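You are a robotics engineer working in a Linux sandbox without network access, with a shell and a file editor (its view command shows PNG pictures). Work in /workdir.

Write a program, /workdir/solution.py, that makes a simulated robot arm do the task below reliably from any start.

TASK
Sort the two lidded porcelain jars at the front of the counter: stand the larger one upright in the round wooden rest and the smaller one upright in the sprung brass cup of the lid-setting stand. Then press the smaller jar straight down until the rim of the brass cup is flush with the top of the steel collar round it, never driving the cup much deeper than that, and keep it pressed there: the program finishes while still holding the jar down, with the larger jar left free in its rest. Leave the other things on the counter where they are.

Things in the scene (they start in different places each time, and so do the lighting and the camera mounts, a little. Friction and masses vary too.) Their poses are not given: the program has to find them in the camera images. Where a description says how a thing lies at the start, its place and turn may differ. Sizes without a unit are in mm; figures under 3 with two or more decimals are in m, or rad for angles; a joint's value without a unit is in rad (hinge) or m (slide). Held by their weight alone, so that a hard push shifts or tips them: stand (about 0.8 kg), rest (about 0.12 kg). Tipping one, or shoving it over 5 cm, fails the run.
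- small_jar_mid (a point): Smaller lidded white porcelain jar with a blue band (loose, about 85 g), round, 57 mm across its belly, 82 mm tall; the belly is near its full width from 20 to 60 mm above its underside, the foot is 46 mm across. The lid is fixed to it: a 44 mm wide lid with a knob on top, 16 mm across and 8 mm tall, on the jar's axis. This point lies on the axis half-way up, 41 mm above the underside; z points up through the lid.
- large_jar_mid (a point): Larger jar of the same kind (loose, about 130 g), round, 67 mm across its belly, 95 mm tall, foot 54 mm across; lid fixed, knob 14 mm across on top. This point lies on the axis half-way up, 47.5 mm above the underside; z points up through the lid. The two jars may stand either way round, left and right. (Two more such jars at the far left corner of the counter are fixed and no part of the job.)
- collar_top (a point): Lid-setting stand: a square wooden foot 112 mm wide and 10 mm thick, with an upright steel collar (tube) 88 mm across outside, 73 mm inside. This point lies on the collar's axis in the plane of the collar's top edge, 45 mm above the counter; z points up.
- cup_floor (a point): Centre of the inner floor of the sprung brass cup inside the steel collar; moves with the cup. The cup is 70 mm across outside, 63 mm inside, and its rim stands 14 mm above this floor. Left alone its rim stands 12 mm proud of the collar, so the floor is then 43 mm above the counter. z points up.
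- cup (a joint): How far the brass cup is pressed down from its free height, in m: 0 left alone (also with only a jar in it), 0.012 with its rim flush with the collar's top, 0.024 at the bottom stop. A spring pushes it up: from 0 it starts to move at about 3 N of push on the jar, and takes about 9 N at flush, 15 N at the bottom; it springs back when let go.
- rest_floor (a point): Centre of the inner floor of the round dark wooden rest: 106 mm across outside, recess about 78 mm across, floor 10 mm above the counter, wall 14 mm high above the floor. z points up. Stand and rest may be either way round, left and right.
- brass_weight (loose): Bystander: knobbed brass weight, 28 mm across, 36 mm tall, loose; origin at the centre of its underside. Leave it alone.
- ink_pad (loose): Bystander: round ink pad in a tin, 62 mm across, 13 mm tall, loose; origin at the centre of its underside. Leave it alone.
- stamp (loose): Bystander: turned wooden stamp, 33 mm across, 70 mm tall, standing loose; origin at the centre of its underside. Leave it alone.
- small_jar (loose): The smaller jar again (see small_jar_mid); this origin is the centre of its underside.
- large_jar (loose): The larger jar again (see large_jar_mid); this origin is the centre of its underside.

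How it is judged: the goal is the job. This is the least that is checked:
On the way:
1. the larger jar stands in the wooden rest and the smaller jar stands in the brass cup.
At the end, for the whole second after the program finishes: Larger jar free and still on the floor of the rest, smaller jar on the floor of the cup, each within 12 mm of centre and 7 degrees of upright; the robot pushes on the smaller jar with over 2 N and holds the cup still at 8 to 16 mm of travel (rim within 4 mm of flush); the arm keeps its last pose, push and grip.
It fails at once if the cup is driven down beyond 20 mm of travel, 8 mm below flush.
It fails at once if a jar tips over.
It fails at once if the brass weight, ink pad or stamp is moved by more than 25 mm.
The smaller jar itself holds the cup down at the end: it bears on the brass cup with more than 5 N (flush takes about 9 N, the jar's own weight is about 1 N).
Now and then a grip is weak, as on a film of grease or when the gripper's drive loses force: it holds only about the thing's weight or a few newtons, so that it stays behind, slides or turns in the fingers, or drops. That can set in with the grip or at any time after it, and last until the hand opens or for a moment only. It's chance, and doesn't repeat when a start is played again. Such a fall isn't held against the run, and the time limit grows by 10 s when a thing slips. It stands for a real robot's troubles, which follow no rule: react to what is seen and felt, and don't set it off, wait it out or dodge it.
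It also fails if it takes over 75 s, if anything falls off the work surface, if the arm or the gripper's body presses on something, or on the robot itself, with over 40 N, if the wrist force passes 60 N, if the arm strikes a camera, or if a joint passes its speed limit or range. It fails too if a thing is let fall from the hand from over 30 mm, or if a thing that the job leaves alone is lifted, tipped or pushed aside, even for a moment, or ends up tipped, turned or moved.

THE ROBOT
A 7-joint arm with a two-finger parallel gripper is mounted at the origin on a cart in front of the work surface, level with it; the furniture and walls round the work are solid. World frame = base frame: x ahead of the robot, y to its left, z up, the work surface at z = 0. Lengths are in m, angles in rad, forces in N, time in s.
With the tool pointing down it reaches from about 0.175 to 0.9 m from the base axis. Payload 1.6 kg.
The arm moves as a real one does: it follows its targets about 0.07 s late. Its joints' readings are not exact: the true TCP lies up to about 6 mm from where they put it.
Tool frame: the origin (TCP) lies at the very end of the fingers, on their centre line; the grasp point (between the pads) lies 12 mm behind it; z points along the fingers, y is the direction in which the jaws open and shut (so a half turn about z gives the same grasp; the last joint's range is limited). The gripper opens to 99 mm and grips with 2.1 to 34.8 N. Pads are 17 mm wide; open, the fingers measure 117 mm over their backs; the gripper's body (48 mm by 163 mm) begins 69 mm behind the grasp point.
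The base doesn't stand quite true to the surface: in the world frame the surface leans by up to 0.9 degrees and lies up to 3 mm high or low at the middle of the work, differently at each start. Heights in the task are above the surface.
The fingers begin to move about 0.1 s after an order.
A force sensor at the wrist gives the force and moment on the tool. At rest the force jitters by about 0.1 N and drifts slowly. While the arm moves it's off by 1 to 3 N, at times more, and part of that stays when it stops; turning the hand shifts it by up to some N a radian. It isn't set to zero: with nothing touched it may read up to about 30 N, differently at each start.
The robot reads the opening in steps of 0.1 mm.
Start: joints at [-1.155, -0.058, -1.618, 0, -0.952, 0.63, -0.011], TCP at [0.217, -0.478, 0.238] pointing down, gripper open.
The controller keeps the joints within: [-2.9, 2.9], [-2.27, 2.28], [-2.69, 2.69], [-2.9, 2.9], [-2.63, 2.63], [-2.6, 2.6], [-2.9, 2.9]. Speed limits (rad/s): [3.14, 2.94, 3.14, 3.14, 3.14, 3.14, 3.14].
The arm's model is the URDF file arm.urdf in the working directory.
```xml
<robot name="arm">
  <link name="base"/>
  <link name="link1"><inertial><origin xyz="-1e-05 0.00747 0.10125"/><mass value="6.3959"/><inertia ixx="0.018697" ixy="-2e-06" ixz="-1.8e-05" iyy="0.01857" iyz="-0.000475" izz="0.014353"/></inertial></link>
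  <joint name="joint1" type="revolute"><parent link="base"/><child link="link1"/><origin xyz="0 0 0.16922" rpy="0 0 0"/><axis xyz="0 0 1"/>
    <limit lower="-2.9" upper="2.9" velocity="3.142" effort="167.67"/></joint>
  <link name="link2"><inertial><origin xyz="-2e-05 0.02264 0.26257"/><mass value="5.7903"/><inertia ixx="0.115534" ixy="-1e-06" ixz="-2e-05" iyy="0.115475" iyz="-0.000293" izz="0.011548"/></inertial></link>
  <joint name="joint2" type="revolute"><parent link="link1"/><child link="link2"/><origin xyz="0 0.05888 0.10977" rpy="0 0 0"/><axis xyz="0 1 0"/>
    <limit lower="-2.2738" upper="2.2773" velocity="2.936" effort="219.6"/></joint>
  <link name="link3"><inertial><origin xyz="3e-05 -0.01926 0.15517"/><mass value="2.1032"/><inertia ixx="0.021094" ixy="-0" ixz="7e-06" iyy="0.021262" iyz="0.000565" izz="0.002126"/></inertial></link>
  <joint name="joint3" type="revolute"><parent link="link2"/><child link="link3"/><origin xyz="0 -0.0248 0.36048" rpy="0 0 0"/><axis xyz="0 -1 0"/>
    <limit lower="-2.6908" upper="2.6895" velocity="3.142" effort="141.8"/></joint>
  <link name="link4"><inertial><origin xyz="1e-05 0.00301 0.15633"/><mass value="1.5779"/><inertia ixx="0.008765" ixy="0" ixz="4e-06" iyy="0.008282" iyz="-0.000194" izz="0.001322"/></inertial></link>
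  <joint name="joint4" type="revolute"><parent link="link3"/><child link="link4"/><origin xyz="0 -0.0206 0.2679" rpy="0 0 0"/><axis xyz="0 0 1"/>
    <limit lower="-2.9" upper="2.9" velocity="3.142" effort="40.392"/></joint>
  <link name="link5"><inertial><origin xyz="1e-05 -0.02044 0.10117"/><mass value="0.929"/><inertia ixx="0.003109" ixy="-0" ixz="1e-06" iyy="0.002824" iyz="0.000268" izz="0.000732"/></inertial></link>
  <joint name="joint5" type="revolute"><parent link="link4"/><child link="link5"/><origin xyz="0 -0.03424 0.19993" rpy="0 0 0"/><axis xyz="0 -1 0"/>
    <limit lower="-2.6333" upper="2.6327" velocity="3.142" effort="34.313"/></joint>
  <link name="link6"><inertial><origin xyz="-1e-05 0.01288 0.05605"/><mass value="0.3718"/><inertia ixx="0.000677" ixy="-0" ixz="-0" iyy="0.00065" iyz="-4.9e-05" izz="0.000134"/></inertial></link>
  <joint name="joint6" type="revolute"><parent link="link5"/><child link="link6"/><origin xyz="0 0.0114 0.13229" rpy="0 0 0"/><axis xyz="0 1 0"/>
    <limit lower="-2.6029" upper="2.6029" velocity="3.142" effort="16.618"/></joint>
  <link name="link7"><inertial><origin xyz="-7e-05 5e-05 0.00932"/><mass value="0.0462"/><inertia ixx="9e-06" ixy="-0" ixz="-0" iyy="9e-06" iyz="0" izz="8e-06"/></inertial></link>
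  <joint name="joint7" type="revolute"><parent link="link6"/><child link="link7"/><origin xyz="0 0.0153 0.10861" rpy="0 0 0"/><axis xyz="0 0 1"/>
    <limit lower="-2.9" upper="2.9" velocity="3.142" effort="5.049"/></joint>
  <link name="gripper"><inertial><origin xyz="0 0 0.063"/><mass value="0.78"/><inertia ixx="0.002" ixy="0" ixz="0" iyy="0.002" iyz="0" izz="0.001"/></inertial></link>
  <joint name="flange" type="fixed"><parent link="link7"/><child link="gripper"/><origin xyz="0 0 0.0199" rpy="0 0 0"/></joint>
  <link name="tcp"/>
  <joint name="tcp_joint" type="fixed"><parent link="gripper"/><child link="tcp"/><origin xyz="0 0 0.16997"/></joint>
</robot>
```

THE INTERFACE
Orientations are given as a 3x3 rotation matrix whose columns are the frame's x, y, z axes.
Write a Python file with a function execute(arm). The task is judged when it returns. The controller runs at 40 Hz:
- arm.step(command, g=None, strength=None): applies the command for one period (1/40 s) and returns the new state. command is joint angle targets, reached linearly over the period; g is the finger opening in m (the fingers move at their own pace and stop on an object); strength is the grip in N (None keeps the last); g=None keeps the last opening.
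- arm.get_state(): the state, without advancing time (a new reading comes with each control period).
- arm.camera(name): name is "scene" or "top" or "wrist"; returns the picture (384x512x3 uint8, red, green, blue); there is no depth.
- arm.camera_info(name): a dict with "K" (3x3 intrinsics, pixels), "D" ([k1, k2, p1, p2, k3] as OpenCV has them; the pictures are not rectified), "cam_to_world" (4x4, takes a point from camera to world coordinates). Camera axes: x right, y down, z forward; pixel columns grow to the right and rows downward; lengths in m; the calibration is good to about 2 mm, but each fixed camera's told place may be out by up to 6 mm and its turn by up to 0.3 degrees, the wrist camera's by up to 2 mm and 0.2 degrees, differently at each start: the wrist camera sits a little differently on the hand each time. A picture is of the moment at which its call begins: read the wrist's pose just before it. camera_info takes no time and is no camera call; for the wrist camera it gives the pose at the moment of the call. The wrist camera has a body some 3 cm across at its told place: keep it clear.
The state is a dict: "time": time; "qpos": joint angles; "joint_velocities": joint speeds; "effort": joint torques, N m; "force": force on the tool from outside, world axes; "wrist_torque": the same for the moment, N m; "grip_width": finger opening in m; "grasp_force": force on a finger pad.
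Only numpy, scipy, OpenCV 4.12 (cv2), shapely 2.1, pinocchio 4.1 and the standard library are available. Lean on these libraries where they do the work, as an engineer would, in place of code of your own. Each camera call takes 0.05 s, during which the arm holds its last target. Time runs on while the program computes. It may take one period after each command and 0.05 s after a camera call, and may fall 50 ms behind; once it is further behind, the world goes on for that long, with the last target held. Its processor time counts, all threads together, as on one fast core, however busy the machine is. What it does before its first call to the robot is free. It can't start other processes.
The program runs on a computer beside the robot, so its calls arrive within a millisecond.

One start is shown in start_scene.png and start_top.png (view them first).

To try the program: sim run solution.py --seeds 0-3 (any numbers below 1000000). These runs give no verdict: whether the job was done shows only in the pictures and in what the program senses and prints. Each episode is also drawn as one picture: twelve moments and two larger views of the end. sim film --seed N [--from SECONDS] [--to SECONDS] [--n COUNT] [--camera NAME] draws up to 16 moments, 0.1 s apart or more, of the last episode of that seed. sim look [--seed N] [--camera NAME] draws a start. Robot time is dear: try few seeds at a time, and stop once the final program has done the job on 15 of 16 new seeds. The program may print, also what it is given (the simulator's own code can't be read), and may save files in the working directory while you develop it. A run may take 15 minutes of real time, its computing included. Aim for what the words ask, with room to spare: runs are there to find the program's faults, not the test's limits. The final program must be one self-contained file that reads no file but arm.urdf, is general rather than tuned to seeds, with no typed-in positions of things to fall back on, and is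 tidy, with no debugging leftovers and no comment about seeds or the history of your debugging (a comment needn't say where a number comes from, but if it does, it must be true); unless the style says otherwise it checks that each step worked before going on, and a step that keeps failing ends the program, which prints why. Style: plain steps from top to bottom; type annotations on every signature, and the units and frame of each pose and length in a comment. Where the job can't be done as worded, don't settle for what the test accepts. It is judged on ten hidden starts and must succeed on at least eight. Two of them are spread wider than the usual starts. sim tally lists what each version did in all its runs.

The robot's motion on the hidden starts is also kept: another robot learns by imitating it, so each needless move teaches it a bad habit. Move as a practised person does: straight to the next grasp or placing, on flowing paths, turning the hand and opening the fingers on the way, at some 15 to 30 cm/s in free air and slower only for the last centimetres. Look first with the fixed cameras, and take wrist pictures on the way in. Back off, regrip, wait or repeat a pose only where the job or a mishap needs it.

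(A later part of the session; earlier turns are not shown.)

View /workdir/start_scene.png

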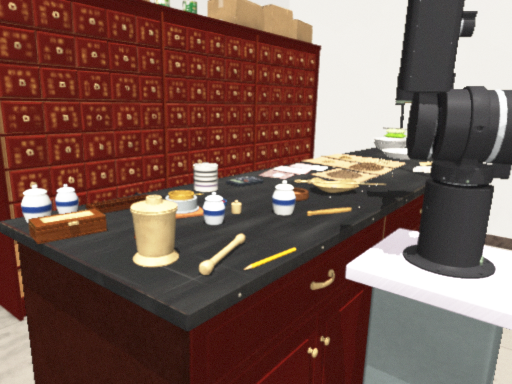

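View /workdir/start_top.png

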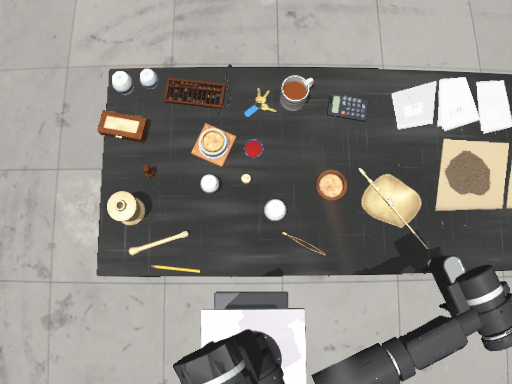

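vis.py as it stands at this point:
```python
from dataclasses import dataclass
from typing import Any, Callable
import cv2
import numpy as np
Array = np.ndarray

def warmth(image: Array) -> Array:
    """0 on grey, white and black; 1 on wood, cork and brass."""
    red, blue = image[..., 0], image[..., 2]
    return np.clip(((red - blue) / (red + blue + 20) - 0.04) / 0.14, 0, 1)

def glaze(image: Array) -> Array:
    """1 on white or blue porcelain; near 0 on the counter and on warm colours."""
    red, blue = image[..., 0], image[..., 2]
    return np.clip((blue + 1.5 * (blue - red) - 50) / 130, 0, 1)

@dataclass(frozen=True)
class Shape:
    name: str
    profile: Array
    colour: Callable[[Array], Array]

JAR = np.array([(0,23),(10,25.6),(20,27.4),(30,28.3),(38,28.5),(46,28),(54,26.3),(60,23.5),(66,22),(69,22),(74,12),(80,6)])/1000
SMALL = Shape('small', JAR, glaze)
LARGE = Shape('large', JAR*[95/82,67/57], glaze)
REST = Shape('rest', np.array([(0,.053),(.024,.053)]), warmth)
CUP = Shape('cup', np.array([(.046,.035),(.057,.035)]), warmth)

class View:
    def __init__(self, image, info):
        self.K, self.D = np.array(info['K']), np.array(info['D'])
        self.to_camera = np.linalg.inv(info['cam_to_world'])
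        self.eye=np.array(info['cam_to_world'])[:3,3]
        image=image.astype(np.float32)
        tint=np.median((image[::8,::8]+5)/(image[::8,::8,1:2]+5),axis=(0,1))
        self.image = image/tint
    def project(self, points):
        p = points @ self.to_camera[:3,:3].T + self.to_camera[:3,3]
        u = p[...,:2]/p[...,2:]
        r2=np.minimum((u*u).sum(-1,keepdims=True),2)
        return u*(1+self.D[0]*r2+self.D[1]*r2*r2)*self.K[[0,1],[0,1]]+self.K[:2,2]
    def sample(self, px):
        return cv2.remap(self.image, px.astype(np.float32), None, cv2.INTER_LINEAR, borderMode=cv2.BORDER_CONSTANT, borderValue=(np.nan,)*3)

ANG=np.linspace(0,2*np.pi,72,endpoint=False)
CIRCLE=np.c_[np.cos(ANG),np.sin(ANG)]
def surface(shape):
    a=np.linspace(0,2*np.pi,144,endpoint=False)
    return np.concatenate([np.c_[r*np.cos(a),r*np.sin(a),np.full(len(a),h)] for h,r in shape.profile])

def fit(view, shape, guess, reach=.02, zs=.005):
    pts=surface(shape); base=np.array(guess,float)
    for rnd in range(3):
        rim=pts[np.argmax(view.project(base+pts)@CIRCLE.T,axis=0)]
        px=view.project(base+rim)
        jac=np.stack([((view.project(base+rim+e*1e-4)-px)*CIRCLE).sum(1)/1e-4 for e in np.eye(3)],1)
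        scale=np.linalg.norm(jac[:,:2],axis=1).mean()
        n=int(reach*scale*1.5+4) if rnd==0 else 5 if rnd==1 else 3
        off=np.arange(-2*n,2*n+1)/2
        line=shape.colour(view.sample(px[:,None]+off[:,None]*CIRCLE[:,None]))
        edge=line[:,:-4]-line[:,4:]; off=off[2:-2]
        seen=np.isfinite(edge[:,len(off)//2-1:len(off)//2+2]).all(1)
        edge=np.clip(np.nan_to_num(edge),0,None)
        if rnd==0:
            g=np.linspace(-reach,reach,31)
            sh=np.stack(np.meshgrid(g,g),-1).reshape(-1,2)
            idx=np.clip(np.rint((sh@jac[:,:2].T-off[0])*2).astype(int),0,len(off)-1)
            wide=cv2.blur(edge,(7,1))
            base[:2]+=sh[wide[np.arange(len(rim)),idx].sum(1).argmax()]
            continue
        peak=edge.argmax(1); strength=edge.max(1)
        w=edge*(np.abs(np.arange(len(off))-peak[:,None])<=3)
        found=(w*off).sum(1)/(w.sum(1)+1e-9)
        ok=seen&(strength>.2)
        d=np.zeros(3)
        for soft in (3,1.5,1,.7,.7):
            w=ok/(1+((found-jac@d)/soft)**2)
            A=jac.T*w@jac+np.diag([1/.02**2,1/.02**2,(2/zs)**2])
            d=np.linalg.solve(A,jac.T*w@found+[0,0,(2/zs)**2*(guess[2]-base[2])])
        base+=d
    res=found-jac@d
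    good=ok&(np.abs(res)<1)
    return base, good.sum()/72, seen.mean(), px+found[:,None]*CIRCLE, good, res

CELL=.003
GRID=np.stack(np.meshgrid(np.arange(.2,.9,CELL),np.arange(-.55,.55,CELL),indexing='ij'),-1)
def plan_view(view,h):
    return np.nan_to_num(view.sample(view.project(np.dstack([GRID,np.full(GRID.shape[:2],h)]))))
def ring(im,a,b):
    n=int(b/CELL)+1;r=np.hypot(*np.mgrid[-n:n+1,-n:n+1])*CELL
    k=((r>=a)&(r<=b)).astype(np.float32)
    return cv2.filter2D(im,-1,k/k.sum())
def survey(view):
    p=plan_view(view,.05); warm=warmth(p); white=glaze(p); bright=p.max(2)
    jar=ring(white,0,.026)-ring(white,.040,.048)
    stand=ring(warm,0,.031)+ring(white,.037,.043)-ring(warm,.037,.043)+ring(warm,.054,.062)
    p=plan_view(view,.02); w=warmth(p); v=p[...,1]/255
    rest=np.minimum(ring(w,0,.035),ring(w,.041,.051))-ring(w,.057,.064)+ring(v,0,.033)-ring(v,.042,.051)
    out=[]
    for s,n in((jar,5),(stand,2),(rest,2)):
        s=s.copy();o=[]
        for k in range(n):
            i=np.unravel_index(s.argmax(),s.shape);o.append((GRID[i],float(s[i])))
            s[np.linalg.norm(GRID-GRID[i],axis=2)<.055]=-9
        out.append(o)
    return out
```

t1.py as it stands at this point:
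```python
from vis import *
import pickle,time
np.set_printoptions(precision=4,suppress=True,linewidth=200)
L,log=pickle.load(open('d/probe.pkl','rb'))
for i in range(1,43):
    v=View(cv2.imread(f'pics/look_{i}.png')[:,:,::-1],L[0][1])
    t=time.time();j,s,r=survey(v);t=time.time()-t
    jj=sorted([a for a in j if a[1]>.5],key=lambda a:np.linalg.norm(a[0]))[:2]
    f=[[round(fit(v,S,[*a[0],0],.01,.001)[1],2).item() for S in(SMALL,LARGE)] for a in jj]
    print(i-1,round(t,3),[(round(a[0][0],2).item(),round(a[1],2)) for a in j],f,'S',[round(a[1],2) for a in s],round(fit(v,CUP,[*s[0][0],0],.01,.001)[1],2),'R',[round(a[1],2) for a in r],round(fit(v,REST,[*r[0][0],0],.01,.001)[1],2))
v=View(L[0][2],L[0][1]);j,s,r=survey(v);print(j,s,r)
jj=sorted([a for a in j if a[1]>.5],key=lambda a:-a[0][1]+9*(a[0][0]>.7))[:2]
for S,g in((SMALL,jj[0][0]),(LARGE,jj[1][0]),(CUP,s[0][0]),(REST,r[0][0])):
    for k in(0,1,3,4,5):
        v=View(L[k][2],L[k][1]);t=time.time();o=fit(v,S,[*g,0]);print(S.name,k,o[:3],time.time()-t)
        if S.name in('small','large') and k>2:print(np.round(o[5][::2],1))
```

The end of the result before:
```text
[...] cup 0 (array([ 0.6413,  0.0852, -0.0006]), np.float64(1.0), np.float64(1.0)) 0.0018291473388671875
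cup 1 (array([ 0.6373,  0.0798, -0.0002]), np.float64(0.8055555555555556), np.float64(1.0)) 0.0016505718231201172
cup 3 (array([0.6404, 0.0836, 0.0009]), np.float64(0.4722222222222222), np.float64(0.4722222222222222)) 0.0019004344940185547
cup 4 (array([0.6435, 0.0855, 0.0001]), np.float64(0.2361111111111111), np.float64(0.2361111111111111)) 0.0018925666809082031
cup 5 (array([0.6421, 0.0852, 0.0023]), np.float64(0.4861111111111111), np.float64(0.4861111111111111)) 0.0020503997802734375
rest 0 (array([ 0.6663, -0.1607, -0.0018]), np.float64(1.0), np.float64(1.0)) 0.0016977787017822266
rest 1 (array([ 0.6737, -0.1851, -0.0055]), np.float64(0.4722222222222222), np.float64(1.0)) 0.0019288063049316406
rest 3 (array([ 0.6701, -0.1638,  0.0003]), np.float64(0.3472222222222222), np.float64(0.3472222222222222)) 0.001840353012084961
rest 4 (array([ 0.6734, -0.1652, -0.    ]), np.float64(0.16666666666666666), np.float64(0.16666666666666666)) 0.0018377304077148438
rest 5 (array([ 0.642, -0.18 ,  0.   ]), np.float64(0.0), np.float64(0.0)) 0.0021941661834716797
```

```bash
cd /workdir; cat > solution.py <<'E'
"""Stand the large jar in the wooden rest and the small jar in the sprung cup, then hold the cup flush.

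Units are m, rad, N and s. Positions are in the world (base) frame unless a comment says otherwise.
A hand pose is (x, y, z, yaw): the TCP with the fingers pointing down, and the heading of the side
of the hand that carries the wrist camera. The jaws open across that heading.
"""
from dataclasses import dataclass
from typing import Any, Callable

import cv2
import numpy as np
import pinocchio as pin

Array = np.ndarray

PERIOD = 1 / 40  # s
SPEED = 0.27  # m/s, in free air
TURN_SPEED = 1.5  # rad/s
RAMP = 0.4  # s, to gather or lose speed
CREEP = 0.02  # m/s, when feeling for contact
HEADROOM = 0.025  # m, kept above whatever is passed over
GRIP = 25.0  # N
PAD_DEPTH = 0.012  # m, from the TCP back to the grasp point
FLUSH_TRAVEL = 0.012  # m, of the cup
TRIES = 4


class Mishap(Exception):
    """A step did not work."""


# ---------------------------------------------------------------- the things

def warmth(rgb: Array) -> Array:
    """Red over blue as a share of both: 0 on black, grey and white, 0.2 or more on brass and wood."""
    return (rgb[..., 0] - rgb[..., 2]) / (rgb[..., 0] + rgb[..., 2] + 20)


def brass(rgb: Array) -> Array:
    """1 on brass, cork and wood; 0 on steel, porcelain and the counter."""
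    return np.clip((warmth(rgb) - 0.04) / 0.16, 0, 1)


def dark_wood(rgb: Array) -> Array:
    """1 on dark wood; 0 on the counter, even where warm light falls on it."""
    return np.clip((warmth(rgb) - 0.07) / 0.25, 0, 1)


def glaze(rgb: Array) -> Array:
    """1 on white or blue porcelain; near 0 on the counter and on warm colours."""
    return np.clip((2.5 * rgb[..., 2] - 1.5 * rgb[..., 0] - 50) / 150, 0, 1)


@dataclass
class Thing:
    """A round, upright thing."""
    name: str
    profile: Array  # rows of (height above the base, radius), m
    colour: Callable[[Array], Array]  # high on the thing, low round it
    seat: float  # m above the base: a jar's widest part, or a holder's floor
    base: Array  # m, the centre of the underside

    @property
    def radius(self) -> float:
        """The greatest radius, m."""
        return float(self.profile[:, 1].max())

    @property
    def height(self) -> float:
        """The height, m."""
        return float(self.profile[:, 0].max())

    def surface(self) -> Array:
        """Points on the surface, m from the base along the world axes."""
        turn = np.linspace(0, 2 * np.pi, 144, endpoint=False)
        return np.concatenate([np.c_[r * np.cos(turn), r * np.sin(turn), np.full(len(turn), h)]
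                               for h, r in self.profile])


# Profiles: rows of (height above the base, radius), m.
SMALL_JAR = np.array([(0, 23), (10, 25.6), (20, 27.4), (30, 28.3), (38, 28.5), (46, 28), (54, 26.3),
                      (60, 23.5), (66, 22), (69, 22), (74, 12), (82, 5)]) / 1000
LARGE_JAR = SMALL_JAR * [95 / 82, 67 / 57]
REST = np.array([(0, 0.053), (0.024, 0.053)])
CUP = np.array([(0.046, 0.035), (0.057, 0.035)])  # the brass that stands proud of the collar


# ---------------------------------------------------------------- seeing

CELL = 0.003  # m, of the plan of the counter
PLAN = np.stack(np.meshgrid(np.arange(0.2, 0.85, CELL), np.arange(-0.5, 0.5, CELL), indexing="ij"), -1)
BEARINGS = np.linspace(0, 2 * np.pi, 72, endpoint=False)
OUTWARD = np.c_[np.cos(BEARINGS), np.sin(BEARINGS)]


class View:
    """One picture, white-balanced on the dark counter, with its camera's calibration."""

    def __init__(self, arm: Any, camera: str) -> None:
        info = arm.camera_info(camera)
        rgb = arm.camera(camera).astype(np.float32)
        self.matrix, self.distortion = np.array(info["K"]), np.array(info["D"])
        self.to_camera = np.linalg.inv(info["cam_to_world"])
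        some = rgb[::8, ::8].reshape(-1, 3) + 5
        dark = some[some[:, 1] <= np.percentile(some[:, 1], 40)]
        self.rgb = rgb / np.median(dark / dark[:, 1:2], axis=0)

    def project(self, points: Array) -> Array:
        """Pixels of world points (m). Written out, as cv2.projectPoints is slow for a whole plan."""
        local = points @ self.to_camera[:3, :3].T + self.to_camera[:3, 3]
        ray = local[..., :2] / local[..., 2:]
        r2 = np.minimum((ray * ray).sum(-1, keepdims=True), 2.0)
        ray = ray * (1 + self.distortion[0] * r2 + self.distortion[1] * r2 * r2)
        return ray * self.matrix.diagonal()[:2] + self.matrix[:2, 2]

    def sample(self, pixels: Array) -> Array:
        """Colours at a 2-D array of pixels; NaN where nothing can be seen."""
        return cv2.remap(self.rgb, pixels.astype(np.float32), None, cv2.INTER_LINEAR,
                         borderMode=cv2.BORDER_CONSTANT, borderValue=(np.nan,) * 3)

    def hide(self, points: Array) -> None:
        """Blank out what lies behind the convex hull of world points (m)."""
        hull = cv2.convexHull(self.project(points).astype(np.int32))
        cv2.fillConvexPoly(self.rgb, hull, (np.nan,) * 3)
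        cv2.polylines(self.rgb, [hull], True, (np.nan,) * 3, 5)

    def plan(self, height: float) -> Array:
        """Colours of the PLAN cells at a height (m)."""
        points = np.dstack([PLAN, np.full(PLAN.shape[:2], height)])
        return np.nan_to_num(self.sample(self.project(points)))


def fit_outline(view: View, thing: Thing, guess: Array, reach: float, give: float) -> tuple[Array, float]:
    """Fit a thing's outline to the picture's edges. Returns its base (m) and the share that matches.

    The base is sought within `reach` (m) of `guess` (m), whose height is good to about `give` (m).
    """
    surface, base, match = thing.surface(), np.array(guess, float), 0.0
    for stage in range(3):
        # The outline in the picture, and how far it moves outward (pixels) per metre of shift.
        rim = base + surface[np.argmax(view.project(base + surface) @ OUTWARD.T, axis=0)]
        pixels = view.project(rim)
        slope = np.stack([((view.project(rim + 1e-4 * axis) - pixels) * OUTWARD).sum(1) / 1e-4
                          for axis in np.eye(3)], axis=1)

        # The fall in colour along each outward line, in half-pixel steps.
        span = (int(1.5 * reach * np.abs(slope[:, :2]).max()) + 4, 6, 4)[stage]
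        steps = np.arange(-2 * span, 2 * span + 1) / 2
        lines = thing.colour(view.sample(pixels[:, None] + steps[:, None] * OUTWARD[:, None]))
        edges, steps = np.nan_to_num(lines[:, :-4] - lines[:, 4:]).clip(min=0), steps[2:-2]

        if stage == 0:  # vote for the level shift that lays the outline on most edges
            grid = np.linspace(-reach, reach, 31)
            shifts = np.stack(np.meshgrid(grid, grid), -1).reshape(-1, 2)
            index = np.rint(2 * (shifts @ slope[:, :2].T - steps[0])).astype(int).clip(0, len(steps) - 1)
            base[:2] += shifts[cv2.blur(edges, (7, 1))[np.arange(len(rim)), index].sum(1).argmax()]
            continue

        # Robust least squares on the strongest edge of each line.
        peak = edges * (np.abs(np.arange(len(steps)) - edges.argmax(1)[:, None]) <= 3)
        found = peak @ steps / (peak.sum(1) + 1e-9)
        strong = edges.max(1) > 0.2
        prior = (2 / np.array([0.04, 0.04, give])) ** 2
        shift = np.zeros(3)
        for tolerance in (3.0, 1.5, 1.0, 0.7, 0.7):  # pixels
            weighted = slope.T * (strong / (1 + ((found - slope @ shift) / tolerance) ** 2))
            shift = np.linalg.solve(weighted @ slope + np.diag(prior),
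                                    weighted @ found + prior * [0, 0, guess[2] - base[2]])
        base += shift
        match = float(np.mean(strong & (np.abs(found - slope @ shift) < 1.0)))
    return base, match


def ring_mean(plan: Array, inner: float, outer: float) -> Array:
    """For each cell, the mean of the plan between two radii (m) from it."""
    size = int(outer / CELL) + 1
    radius = np.hypot(*np.mgrid[-size:size + 1, -size:size + 1]) * CELL
    kernel = ((radius >= inner) & (radius <= outer)).astype(np.float32)
    return cv2.filter2D(plan, -1, kernel / kernel.sum())


def peaks(score: Array, count: int) -> list[Array]:
    """The places (m, on the counter) of the highest separate peaks of a score over the plan."""
    score, places = score.copy(), []
    for _ in range(count):
        row, column = np.unravel_index(score.argmax(), score.shape)
        places.append(np.append(PLAN[row, column], 0.0))
        cv2.circle(score, (int(column), int(row)), int(0.05 / CELL), -9.0, -1)
    return places


def best_fit(view: View, thing: Thing, places: list[Array], least: float) -> Array:
    """The base (m) at the first of the places (m) where the least share of the outline matches."""
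    for place in places:
        base, match = fit_outline(view, thing, place, 0.01, 0.001)
        if match >= least:
            return base
    raise Mishap(f"cannot find the {thing.name}")


def survey(view: View) -> tuple[Thing, Thing, Thing, Thing, Array]:
    """Find the large jar, small jar, rest and cup from above, and the cells (x, y in m) with anything on them."""
    large = Thing("large jar", LARGE_JAR, glaze, 0.045, np.zeros(3))
    small = Thing("small jar", SMALL_JAR, glaze, 0.039, np.zeros(3))
    rest = Thing("rest", REST, dark_wood, 0.010, np.zeros(3))
    cup = Thing("cup", CUP, brass, 0.043, np.zeros(3))
    plan = view.plan(0.04)
    white, warm, light = glaze(plan), brass(plan), plan[..., 1] / 255

    # Jars are white discs; those of the job are the nearest to the robot.
    discs = peaks(ring_mean(white, 0, 0.026) - ring_mean(white, 0.040, 0.048), 6)
    discs.sort(key=np.linalg.norm)
    large.base = best_fit(view, large, discs, 0.75)
    small.base = best_fit(view, small, [d for d in discs if np.linalg.norm(d - large.base) > 0.04], 0.75)

    # The stand is a warm disc in a steel ring on a warm foot.
    score = ring_mean(warm, 0, 0.031) + ring_mean(white - warm, 0.037, 0.043) + ring_mean(warm, 0.054, 0.062)
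    cup.base = best_fit(view, cup, peaks(score, 2), 0.5)

    # The rest is a light, warm disc in a dark, warm ring.
    score = (np.minimum(ring_mean(warm, 0, 0.035), ring_mean(warm, 0.041, 0.051)) - ring_mean(warm, 0.057, 0.064)
             + ring_mean(light, 0, 0.033) - ring_mean(light, 0.042, 0.051))
    rest.base = best_fit(view, rest, peaks(score, 2), 0.5)

    covered = ((dark_wood(plan) > 0.5) | (light > 0.55)).astype(np.uint8)
    clutter = PLAN[cv2.morphologyEx(covered, cv2.MORPH_OPEN, np.ones((3, 3), np.uint8)) > 0]
    return large, small, rest, cup, clutter


# ---------------------------------------------------------------- moving

@dataclass
class Stroke:
    """A straight move that gathers and loses speed smoothly. Strokes that overlap in time add up to a curve."""
    shift: Array  # change of hand pose, m and rad
    start: float  # s
    length: float  # s, from starting to speed up until starting to slow down
    ramp: float  # s

    def done(self, time: float) -> float:
        """The share done at a time (s)."""
        since = np.array([0.0, -self.length]) + time - self.start
        eased = since.clip(0, self.ramp)
        way = eased / 2 - self.ramp / (2 * np.pi) * np.sin(np.pi * eased / self.ramp) + (since - self.ramp).clip(min=0)
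        return float(way[0] - way[1]) / self.length


def pointing_down(yaw: float) -> Array:
    """The tool's orientation in the world for a heading (rad)."""
    return pin.rpy.rpyToMatrix(0.0, np.pi, yaw)


class Hand:
    """Drives the hand along queued strokes, and reports what it sees and feels."""

    def __init__(self, arm: Any) -> None:
        self.model = pin.buildModelFromUrdf("arm.urdf")
        self.data = self.model.createData()
        self.frame = self.model.getFrameId("tcp")
        self.arm = arm
        self.state = arm.get_state()
        self.posture = np.array(self.state["qpos"])  # rad; the spare joint freedom keeps near this
        self.joints = self.posture.copy()  # rad, the last targets
        self.opening = float(self.state["grip_width"])  # m, as ordered
        self.clock = 0.0  # s along the strokes
        self.strokes: list[Stroke] = []
        self.origin = self.pose()  # hand pose from which the strokes count
        self.lifts = [float(self.state["force"][2])]  # N, upward force on the tool in each period
        self.held_width: float | None = None  # m, while a jar is being carried

    def tool(self, joints: Array) -> pin.SE3:
        """The tool frame in the world for joint angles (rad)."""
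        pin.framesForwardKinematics(self.model, self.data, joints)
        return self.data.oMf[self.frame].copy()

    def pose(self) -> Array:
        """The measured hand pose."""
        tool = self.tool(np.array(self.state["qpos"]))
        return np.append(tool.translation, np.arctan2(-tool.rotation[1, 0], -tool.rotation[0, 0]))

    def goal(self) -> Array:
        """The hand pose at the end of all strokes."""
        return self.origin + sum(stroke.shift for stroke in self.strokes)

    def end(self) -> float:
        """The time (s) at which all strokes are over."""
        return max([self.clock] + [s.start + s.length + s.ramp for s in self.strokes])

    def glide(self, shift: Array, start: float, speed: float = SPEED, ramp: float = RAMP) -> float:
        """Queue a change of hand pose from a time (s). Returns the time at which it starts to slow down."""
        shift, start = np.array(shift, float), max(start, self.clock)
        length = max(np.linalg.norm(shift[:3]) / speed, abs(shift[3]) / TURN_SPEED, 0.6 * ramp)
        self.strokes.append(Stroke(shift, start, length, ramp))
        return start + length

    def glide_to_height(self, z: float, start: float, speed: float = SPEED) -> float:
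        """Queue a vertical stroke to a TCP height (m), as `glide` does."""
        return self.glide([0, 0, z - self.goal()[2], 0], start, speed)

    def halt(self, pose: Array) -> None:
        """Drop all strokes and hold a hand pose."""
        self.origin, self.strokes = pose.copy(), []

    def target(self) -> Array:
        """The hand pose that the strokes ask for now."""
        return self.origin + sum(s.shift * s.done(self.clock) for s in self.strokes)

    def tick(self) -> None:
        """Follow the strokes for one control period."""
        self.clock += PERIOD
        target = self.target()
        for _ in range(3):
            tool = self.tool(self.joints)
            error = np.r_[target[:3] - tool.translation, pin.log3(pointing_down(target[3]) @ tool.rotation.T)]
            jacobian = pin.computeFrameJacobian(self.model, self.data, self.joints, self.frame,
                                                pin.LOCAL_WORLD_ALIGNED)
            drift = 0.005 * (self.posture - self.joints)
            self.joints = self.joints + drift + np.linalg.pinv(jacobian, 1e-3) @ (error - jacobian @ drift)
        self.state = self.arm.step(self.joints, self.opening, GRIP)
        self.lifts.append(float(self.state["force"][2]))
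        if self.held_width is not None and self.state["grip_width"] < self.held_width - 0.012:
            raise Mishap("the jar slid out of the fingers")

    def run_until(self, time: float) -> None:
        """Follow the strokes until a time (s)."""
        while self.clock < time:
            self.tick()

    def look(self) -> tuple[View, Array]:
        """A wrist picture with the gripper blanked out, and the TCP (m) at its moment."""
        self.state = self.arm.get_state()
        view = View(self.arm, "wrist")
        tool, half = self.tool(np.array(self.state["qpos"])), self.state["grip_width"] / 2
        # Corners in the tool frame, m.
        parts = [[(x, y, z) for x in (-0.025, 0.025) for y in (-0.082, 0.082) for z in (-0.081, -0.1)]]
        for side in (-1, 1):
            parts.append([(x * wide, side * (half + y), z) for x in (-1, 1) for wide, y, z in
                          ((0.009, 0, 0), (0.009, 0.008, 0), (0.014, 0, -0.07), (0.014, 0.02, -0.07))])
        for corners in parts:
            view.hide(np.array(corners) @ tool.rotation.T + tool.translation)
        return view, tool.translation


# ---------------------------------------------------------------- planning

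def clear_heading(thing: Thing, opening: float, clutter: Array, yaw: float) -> float:
    """A heading (rad) near `yaw` that keeps the fingers at an opening (m) clear of the clutter round a thing."""
    around = clutter - thing.base[:2]
    distance = np.linalg.norm(around, axis=1)
    around = around[(distance > thing.radius + 0.012) & (distance < 0.13)]
    outward = np.arctan2(thing.base[1], thing.base[0])
    headings = outward + np.radians(np.arange(-90, 91, 5))
    cost = 0.005 * np.abs(headings - yaw)
    jaws = np.c_[-np.sin(headings), np.cos(headings)]
    for reach, room, weight in ((opening / 2 + 0.005, 0.035, 3.0), (0.07, 0.035, 1.0)):  # fingers, then body; m
        for side in (-1, 1):
            gap = np.linalg.norm(side * reach * jaws[:, None] - around, axis=2).min(1, initial=room)
            cost += weight * (room - gap)
    return float(headings[cost.argmin()])


def height_to_clear(start: Array, end: Array, width: float, things: list[Thing]) -> float:
    """The height (m) of the tallest of the things within `width` (m) of the way between two places (m)."""
    way = np.linspace(start[:2], end[:2], 30)
    return max([0.0] + [t.base[2] + t.height for t in things
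                        if np.linalg.norm(way - t.base[:2], axis=1).min() < t.radius + width])


# ---------------------------------------------------------------- steps

def travel(hand: Hand, xy: Array, yaw: float, over: float) -> float:
    """Queue a path at or above the TCP height `over` (m) to a place (m). Returns when it starts to slow down (s)."""
    start = hand.clock
    if hand.goal()[2] < over:
        start = hand.glide_to_height(over, start)
    return hand.glide(np.r_[xy[:2], over, yaw] - hand.goal(), start)


def pick(hand: Hand, jar: Thing, clutter: Array, over: float) -> None:
    """Come down round a jar from the TCP height `over` (m), steering by the wrist camera, and grip it."""
    opening = 2 * jar.radius + 0.026
    yaw = clear_heading(jar, opening, clutter, hand.goal()[3])
    arrival = travel(hand, jar.base, yaw, over)
    hand.glide_to_height(jar.base[2] + jar.seat - PAD_DEPTH, arrival, 0.18)

    seen = False
    for moment in (arrival - 0.1, arrival + 0.2):
        hand.run_until(moment)
        hand.opening = opening
        base, match = fit_outline(hand.look()[0], jar, jar.base, 0.008 if seen else 0.02, 0.005)
        print(jar.name, base, match)
        if match > 0.45:
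            hand.glide(np.append(base - jar.base, 0), hand.clock, ramp=0.25)
            jar.base, seen = base, True
    if not seen:
        raise Mishap(f"the {jar.name} is not where it was seen")

    hand.run_until(hand.end() - 0.1)
    hand.opening = 0.0
    deadline = hand.clock + 1.5
    while hand.clock < deadline and hand.state["grasp_force"] < 0.7 * GRIP:
        hand.tick()
    hand.run_until(hand.clock + 0.05)
    if abs(hand.state["grip_width"] - 2 * jar.radius) > 0.006:
        raise Mishap(f"the fingers missed the belly of the {jar.name}")
    hand.held_width = hand.state["grip_width"]


def feel_down(hand: Hand, height: float, start: float, force: float) -> float:
    """From a time (s), sink until something near a TCP height (m) pushes back with a force (N).

    Returns the TCP height (m) of the contact.
    """
    slowing = hand.glide_to_height(height + 0.008, start, 0.15)
    hand.glide([0, 0, -0.02, 0], slowing + 0.1, CREEP, 0.3)
    return slowing


def wait_contact(hand: Hand, force: float) -> float:
    while hand.clock < hand.end():
        hand.tick()
        if min(hand.lifts[-2:]) - np.median(hand.lifts[-20:-3]) > force:
            return float(hand.pose()[2])
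    raise Mishap("felt nothing under the hand")


def place(hand: Hand, jar: Thing, holder: Thing, clutter: Array, others: list[Thing]) -> None:
    """Carry the held jar to a holder, set it down by touch and let go."""
    opening = 2 * jar.radius + 0.018
    hang = jar.base - hand.goal()[:3]  # m, from the TCP to the jar's base
    hang[:2] = 0
    carry = max(0.06, holder.height + holder.base[2], height_to_clear(jar.base, holder.base, 0.065, others)) + HEADROOM
    yaw = clear_heading(holder, opening, clutter[np.linalg.norm(clutter - jar.base[:2], axis=1) > 0.045], hand.goal()[3]) if holder.name == "rest" else hand.goal()[3]
    arrival = travel(hand, holder.base, yaw, carry - hang[2])
    feel_down(hand, holder.base[2] + holder.seat - hang[2], arrival + 0.1, 0)

    seen = False
    for moment in (arrival - 0.15, arrival + 0.2):
        hand.run_until(moment)
        aim = holder.base - hang
        view, tcp = hand.look()
        base, match = fit_outline(view, jar, tcp + hang, 0.008, 0.003)
        print("in hand", base - tcp, match)
        if match > 0.3:
            hang = base - tcp
        view.hide(tcp + hang + jar.surface())
        base, match = fit_outline(view, holder, holder.base, 0.008 if seen else 0.02, 0.005)
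        print(holder.name, base, match)
        if match > 0.25:
            holder.base, seen = base, True
        hand.glide(np.append(holder.base - hang - aim, 0), hand.clock, ramp=0.25)
    if not seen:
        raise Mishap(f"the {holder.name} is not where it was seen")

    z = wait_contact(hand, 3.0)
    hand.halt(np.r_[hand.target()[:2], z, yaw])
    print("touch", z + hang[2] - holder.base[2] - holder.seat, hand.state["time"])
    jar.base = hand.pose()[:3] + hang
    hand.held_width = None
    hand.opening = opening
    deadline = hand.clock + 1.0
    while hand.clock < deadline and hand.state["grip_width"] < 2 * jar.radius + 0.006:
        hand.tick()


def press(hand: Hand, jar: Thing) -> None:
    top = jar.base[2] + jar.height
    hand.glide_to_height(top + 0.008, hand.clock)
    hand.run_until(hand.end() - 0.25)
    hand.opening = 0.0
    deadline = hand.clock + 2.0
    while hand.clock < deadline and hand.state["grip_width"] > 0.01:
        hand.tick()
    free = np.mean(hand.lifts[-5:])
    hand.glide([0, 0, -0.02, 0], hand.clock, CREEP, 0.3)
    z = wait_contact(hand, 2.0)
    print("knob", z - top, hand.state["time"])
    hand.halt(hand.target())
    hand.glide_to_height(z + 0.001 - FLUSH_TRAVEL, hand.clock, CREEP)
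    hand.run_until(hand.end() + 1.0)
    print("force", hand.lifts[-1] - free)


def execute(arm: Any) -> None:
    """Do the job."""
    hand = Hand(arm)
    try:
        large, small, rest, cup, clutter = survey(View(arm, "top"))
        print(large.base, small.base, rest.base, cup.base)
        pick(hand, large, clutter, 0.13)
        start = large.base.copy()
        place(hand, large, rest, clutter, [small, cup])
        clutter = clutter[np.linalg.norm(clutter - start[:2], axis=1) > 0.045]
        pick(hand, small, clutter, 0.135)
        place(hand, small, cup, clutter, [large])
        press(hand, small)
    except Mishap as mishap:
        print("Stopped:", mishap)
E
cat > wrap.txt <<'E'

_execute = execute
def execute(arm):
    import pickle, hashlib, traceback
    np.set_printoptions(precision=4, suppress=True)
    log=[];pics=[]
    class R:
        def step(s,q,g=None,strength=None):
            st=arm.step(q,g,strength);log.append((np.array(q),g,st));return st
        def get_state(s):return arm.get_state()
        def camera_info(s,n):return arm.camera_info(n)
        def camera(s,n):
            st=arm.get_state();i=arm.camera_info(n);im=arm.camera(n);pics.append((n,i,im,st));return im
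    r=R()
    try:_execute(r)
    except Exception:print(traceback.format_exc())
    for k in range(40):r.step(log[-1][0])
    for n in('wrist','scene','top'):r.camera(n)
    import os
    name='d/run%03d.pkl'%len([f for f in os.listdir('d') if f.startswith('run')]);name=name[:-4]+'_'+hashlib.md5(pics[0][2].tobytes()).hexdigest()[:4]+'.pkl'
    print(name);pickle.dump((pics,log),open(name,'wb'))
E
cat > dev.sh <<'E'
cat solution.py wrap.txt > dev.py; sim run dev.py --seeds $1
E
cat > t2.py <<'E'
from solution import *
import pickle,time
L,log=pickle.load(open('d/probe.pkl','rb'))
class A:
    def __init__(s,im,info):s.im=im;s.i=info
    def camera(s,n):return s.im
    def camera_info(s,n):return s.i
if __name__=='__main__':
  rows=[]
  for i in range(1,43):
    im=cv2.imread(f'pics/look_{i}.png');t=time.time();v=View(A(im[:,:,::-1],L[0][1]),'top')
    *T,c=survey(v);t=time.time()-t
    print(i-1,round(t,3),[round(fit_outline(v,x,x.base,.005,.001)[1],2) for x in T],end='; ')
    for x,l in zip(T,'LsRC'):cv2.putText(im,l,tuple(int(a) for a in v.project(x.base+[0,0,.04])+[-5,5]),0,.5,(0,0,255),2)
    rows.append(im[90:280,110:400])
  cv2.imwrite('m.png',np.vstack([np.hstack(rows[i:i+6]) for i in range(0,42,6)]))
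E
python3 t2.py && sh dev.sh 0
```

View /workdir/m.png

```text
0 0.076 [1.0, 1.0, 0.58, 1.0]; 1 0.054 [1.0, 1.0, 0.94, 1.0]; 2 0.056 [0.92, 1.0, 0.58, 1.0]; 
Traceback (most recent call last):
  File "/workdir/t2.py", line 12, in <module>
    *T,c=survey(v);t=time.time()-t
         ~~~~~~^^^
  File "/workdir/solution.py", line 223, in survey
    rest.base = best_fit(view, rest, peaks(score, 2), 0.5)
                ~~~~~~~~^^^^^^^^^^^^^^^^^^^^^^^^^^^^^^^^^^
  File "/workdir/solution.py", line 198, in best_fit
    raise Mishap(f"cannot find the {thing.name}")
solution.Mishap: cannot find the rest
```

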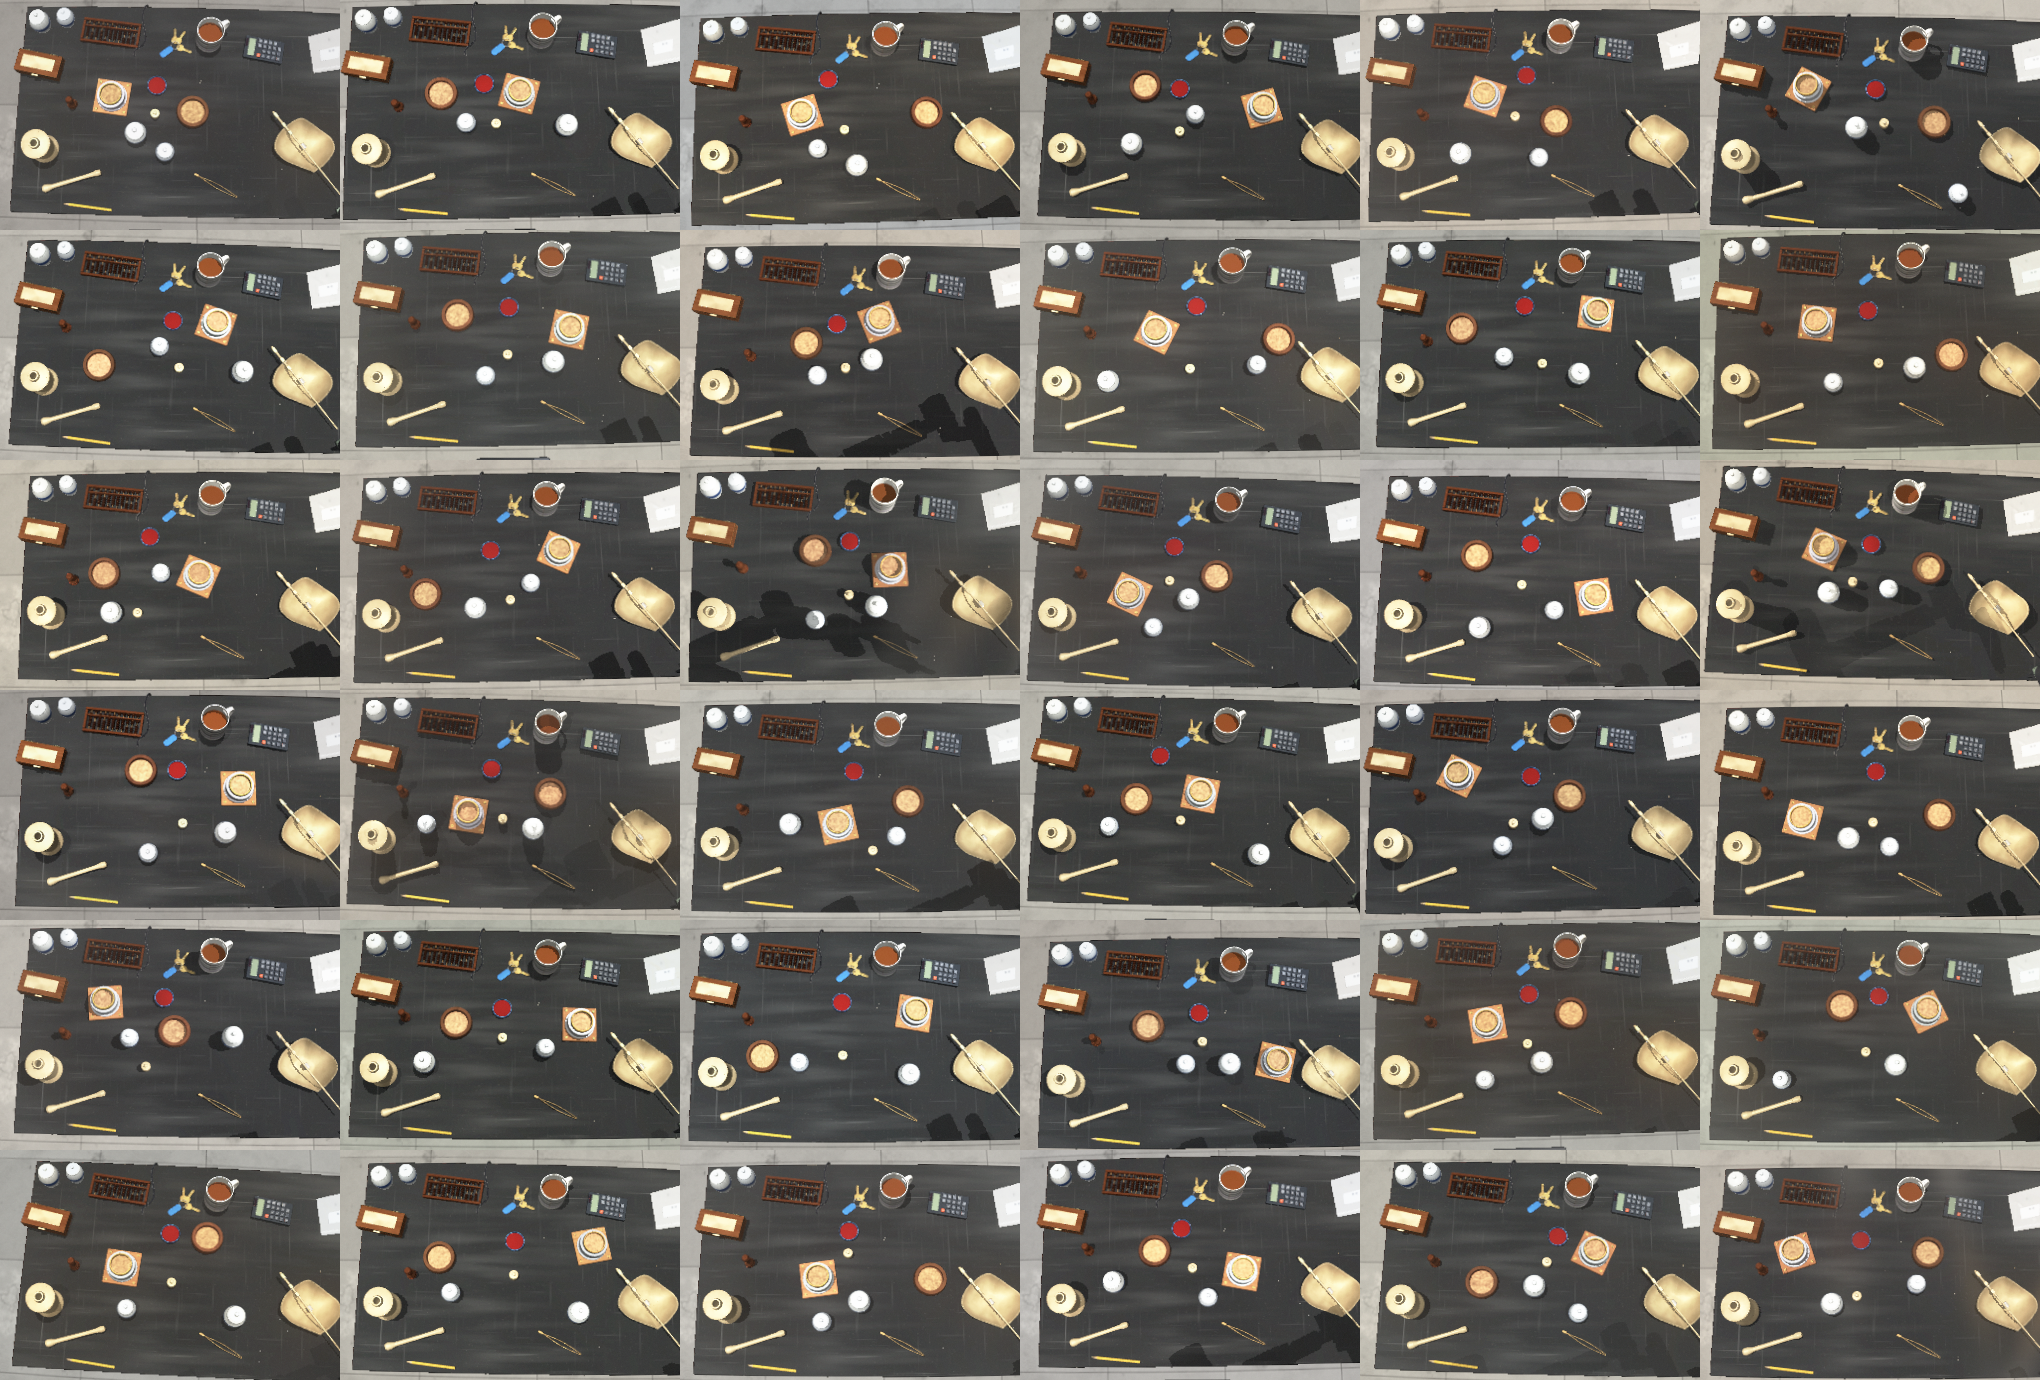

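```bash
cd /workdir; cat > t3.py <<'E'
from t2 import *
np.set_printoptions(precision=2,suppress=True,linewidth=220)
for i,(u,v_) in ((1,(312,153)),(4,(205,160))):
    im=cv2.imread(f'pics/look_{i}.png');v=View(A(im[:,:,::-1],L[0][1]),'top')
    print(warmth(v.rgb[v_,u-22:u+23]));print(v.rgb[v_,u-22:u+23].T.round());print(warmth(v.rgb[v_-22:v_+23,u]))
E
python3 t3.py
```

```text
[-0.01 -0.01 -0.01 -0.01 -0.01  0.16  0.29  0.3   0.32  0.31  0.27  0.26  0.25  0.25  0.25  0.24  0.23  0.23  0.23  0.22  0.21  0.22  0.23  0.22  0.22  0.23  0.24  0.25  0.25  0.24  0.23  0.23  0.23  0.27  0.3   0.3
  0.3   0.31  0.16  0.01 -0.01 -0.02 -0.02 -0.01 -0.01]
[[ 67.  65.  65.  67.  68.  87. 104. 119. 134. 130. 173. 216. 221. 216. 212. 226. 236. 236. 235. 241. 245. 241. 240. 244. 244. 237. 228. 218. 218. 226. 235. 236. 234. 191. 136. 133. 136. 133.  87.  65.  64.  64.  64.
   73.  67.]
 [ 67.  67.  66.  68.  69.  70.  71.  80.  89.  88. 128. 168. 175. 169. 166. 181. 197. 195. 194. 203. 211. 202. 200. 208. 207. 195. 183. 172. 170. 181. 194. 194. 191. 145.  94.  90.  92.  90.  68.  66.  68.  67.  68.
   73.  69.]
 [ 68.  67.  66.  68.  69.  61.  53.  59.  65.  64.  94. 124. 130. 126. 123. 135. 145. 143. 142. 150. 156. 150. 148. 153. 153. 144. 137. 127. 126. 134. 144. 144. 142. 106.  69.  67.  68.  65.  60.  64.  66.  67.  67.
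   74.  69.]]
[-0.01  0.    0.    0.01  0.01  0.01  0.21  0.3   0.31  0.29  0.24  0.26  0.24  0.23  0.23  0.23  0.25  0.25  0.24  0.23  0.23  0.23  0.23  0.23  0.24  0.25  0.24  0.23  0.24  0.23  0.24  0.24  0.24  0.26  0.3   0.32
  0.3   0.27  0.25  0.04 -0.01 -0.01 -0.01 -0.01  0.  ]
[-0.01 -0.01  0.   -0.01  0.    0.06  0.31  0.31  0.3   0.29  0.29  0.25  0.25  0.24  0.25  0.24  0.23  0.23  0.23  0.25  0.23  0.24  0.25  0.24  0.24  0.25  0.25  0.23  0.22  0.23  0.25  0.25  0.24  0.26  0.31  0.3
  0.31  0.29  0.14  0.01  0.01  0.    0.01  0.01  0.01]
[[ 69.  68.  67.  67.  67.  80. 137. 156. 149. 109. 163. 233. 233. 233. 231. 236. 243. 243. 241. 236. 238. 235. 231. 232. 238. 233. 229. 239. 245. 243. 231. 228. 232. 220. 154. 158. 146.  99.  78.  74.  74.  76.  76.
   76.  75.]
 [ 70.  69.  66.  68.  67.  72.  90. 103.  99.  73. 116. 184. 184. 184. 183. 189. 199. 200. 199. 188. 193. 187. 183. 184. 190. 185. 179. 194. 204. 198. 183. 180. 185. 164. 102. 106.  98.  67.  63.  73.  74.  75.  76.
   76.  76.]
 [ 70.  69.  67.  68.  67.  70.  67.  78.  75.  56.  85. 136. 137. 138. 135. 141. 149. 149. 147. 139. 144. 140. 136. 137. 142. 137. 132. 145. 153. 150. 136. 133. 137. 124.  76.  80.  72.  50.  57.  73.  73.  76.  74.
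   75.  73.]]
[ 0.   -0.01  0.    0.01  0.    0.    0.17  0.28  0.32  0.32  0.32  0.27  0.26  0.24  0.25  0.24  0.24  0.22  0.22  0.23  0.23  0.24  0.25  0.25  0.26  0.24  0.25  0.24  0.22  0.21  0.2   0.22  0.23  0.27  0.31  0.31
  0.31  0.29  0.23  0.04  0.    0.    0.   -0.01  0.  ]
```

```bash
cd /workdir; cat > t3.py <<'E'
from vis import *
import pickle
np.set_printoptions(precision=2,suppress=True,linewidth=220)
L,log=pickle.load(open('d/probe.pkl','rb'))
def w(a,b):return lambda rgb:np.clip(((rgb[..., 0] - rgb[..., 2]) / (rgb[..., 0] + rgb[..., 2] + 20)-a)/b,0,1)
for i in (1,4,11,19):
  v=View(cv2.imread(f'pics/look_{i}.png')[:,:,::-1],L[0][1]);j,s,r=survey(v)
  for c in (w(.04,.14),w(.07,.25)):
    o=fit(v,Shape('r',REST.profile,c),[*r[0][0],0],.01,.001);print(i,o[1],o[5][::3])
E
python3 t3.py
```

```text
1 1.0 [-0.59 -0.55 -0.13 -0.35 -0.47 -0.88 -0.57 -0.87 -0.66 -0.7  -0.79 -0.48 -0.3  -0.2  -0.46 -0.54 -0.67 -0.66 -0.63 -0.69 -0.6  -0.61 -0.63 -0.63]
1 0.5694444444444444 [-1.04 -0.91 -0.51 -0.72 -0.73 -1.07 -0.8  -1.05 -0.95 -0.93 -1.08 -0.83 -0.68 -0.69 -0.83 -0.96 -1.07 -1.09 -1.1  -1.12 -1.09 -1.09 -1.11 -1.09]
4 1.0 [-0.71 -0.95 -0.92 -0.89 -0.95 -0.73 -0.84 -0.9  -0.64 -0.51 -0.46 -0.53 -0.79 -0.84 -0.9  -0.99 -0.98 -0.79 -0.7  -0.83 -0.88 -0.79 -0.52 -0.48]
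4 0.3333333333333333 [-1.07 -1.18 -1.13 -1.08 -1.08 -0.99 -1.02 -1.11 -0.95 -0.76 -0.76 -0.9  -1.04 -1.18 -1.18 -1.3  -1.31 -1.18 -1.16 -1.17 -1.22 -1.1  -0.91 -0.87]
11 0.5833333333333334 [-1.   -0.65 -0.57 -0.69 -0.69 -0.82 -1.15 -1.05 -1.11 -0.95 -0.9  -0.8  -0.57 -0.68 -0.72 -1.   -0.98 -1.04 -1.07 -0.98 -1.01 -1.03 -0.92 -1.01]
11 0.3194444444444444 [-1.34 -1.04 -0.86 -0.9  -0.91 -0.77 -1.09 -1.03 -1.13 -0.94 -0.98 -0.96 -0.8  -1.04 -1.21 -1.39 -1.4  -1.47 -1.47 -1.46 -1.44 -1.46 -1.36 -1.39]
19 0.5555555555555556 [-0.94 -0.96 -0.97 -0.92 -0.82 -0.94 -0.95 -0.85 -0.65 -0.6  -0.84 -1.05 -1.19 -1.32 -1.17 -1.18 -1.19 -1.06 -0.93 -1.12 -0.98 -0.92 -0.85 -0.89]
19 0.3055555555555556 [-1.03 -1.04 -0.92 -0.82 -0.79 -0.83 -0.93 -0.83 -0.83 -0.87 -1.18 -1.4  -1.41 -1.56 -1.53 -1.58 -1.6  -1.48 -1.43 -1.48 -1.41 -1.24 -1.08 -1.06]
```

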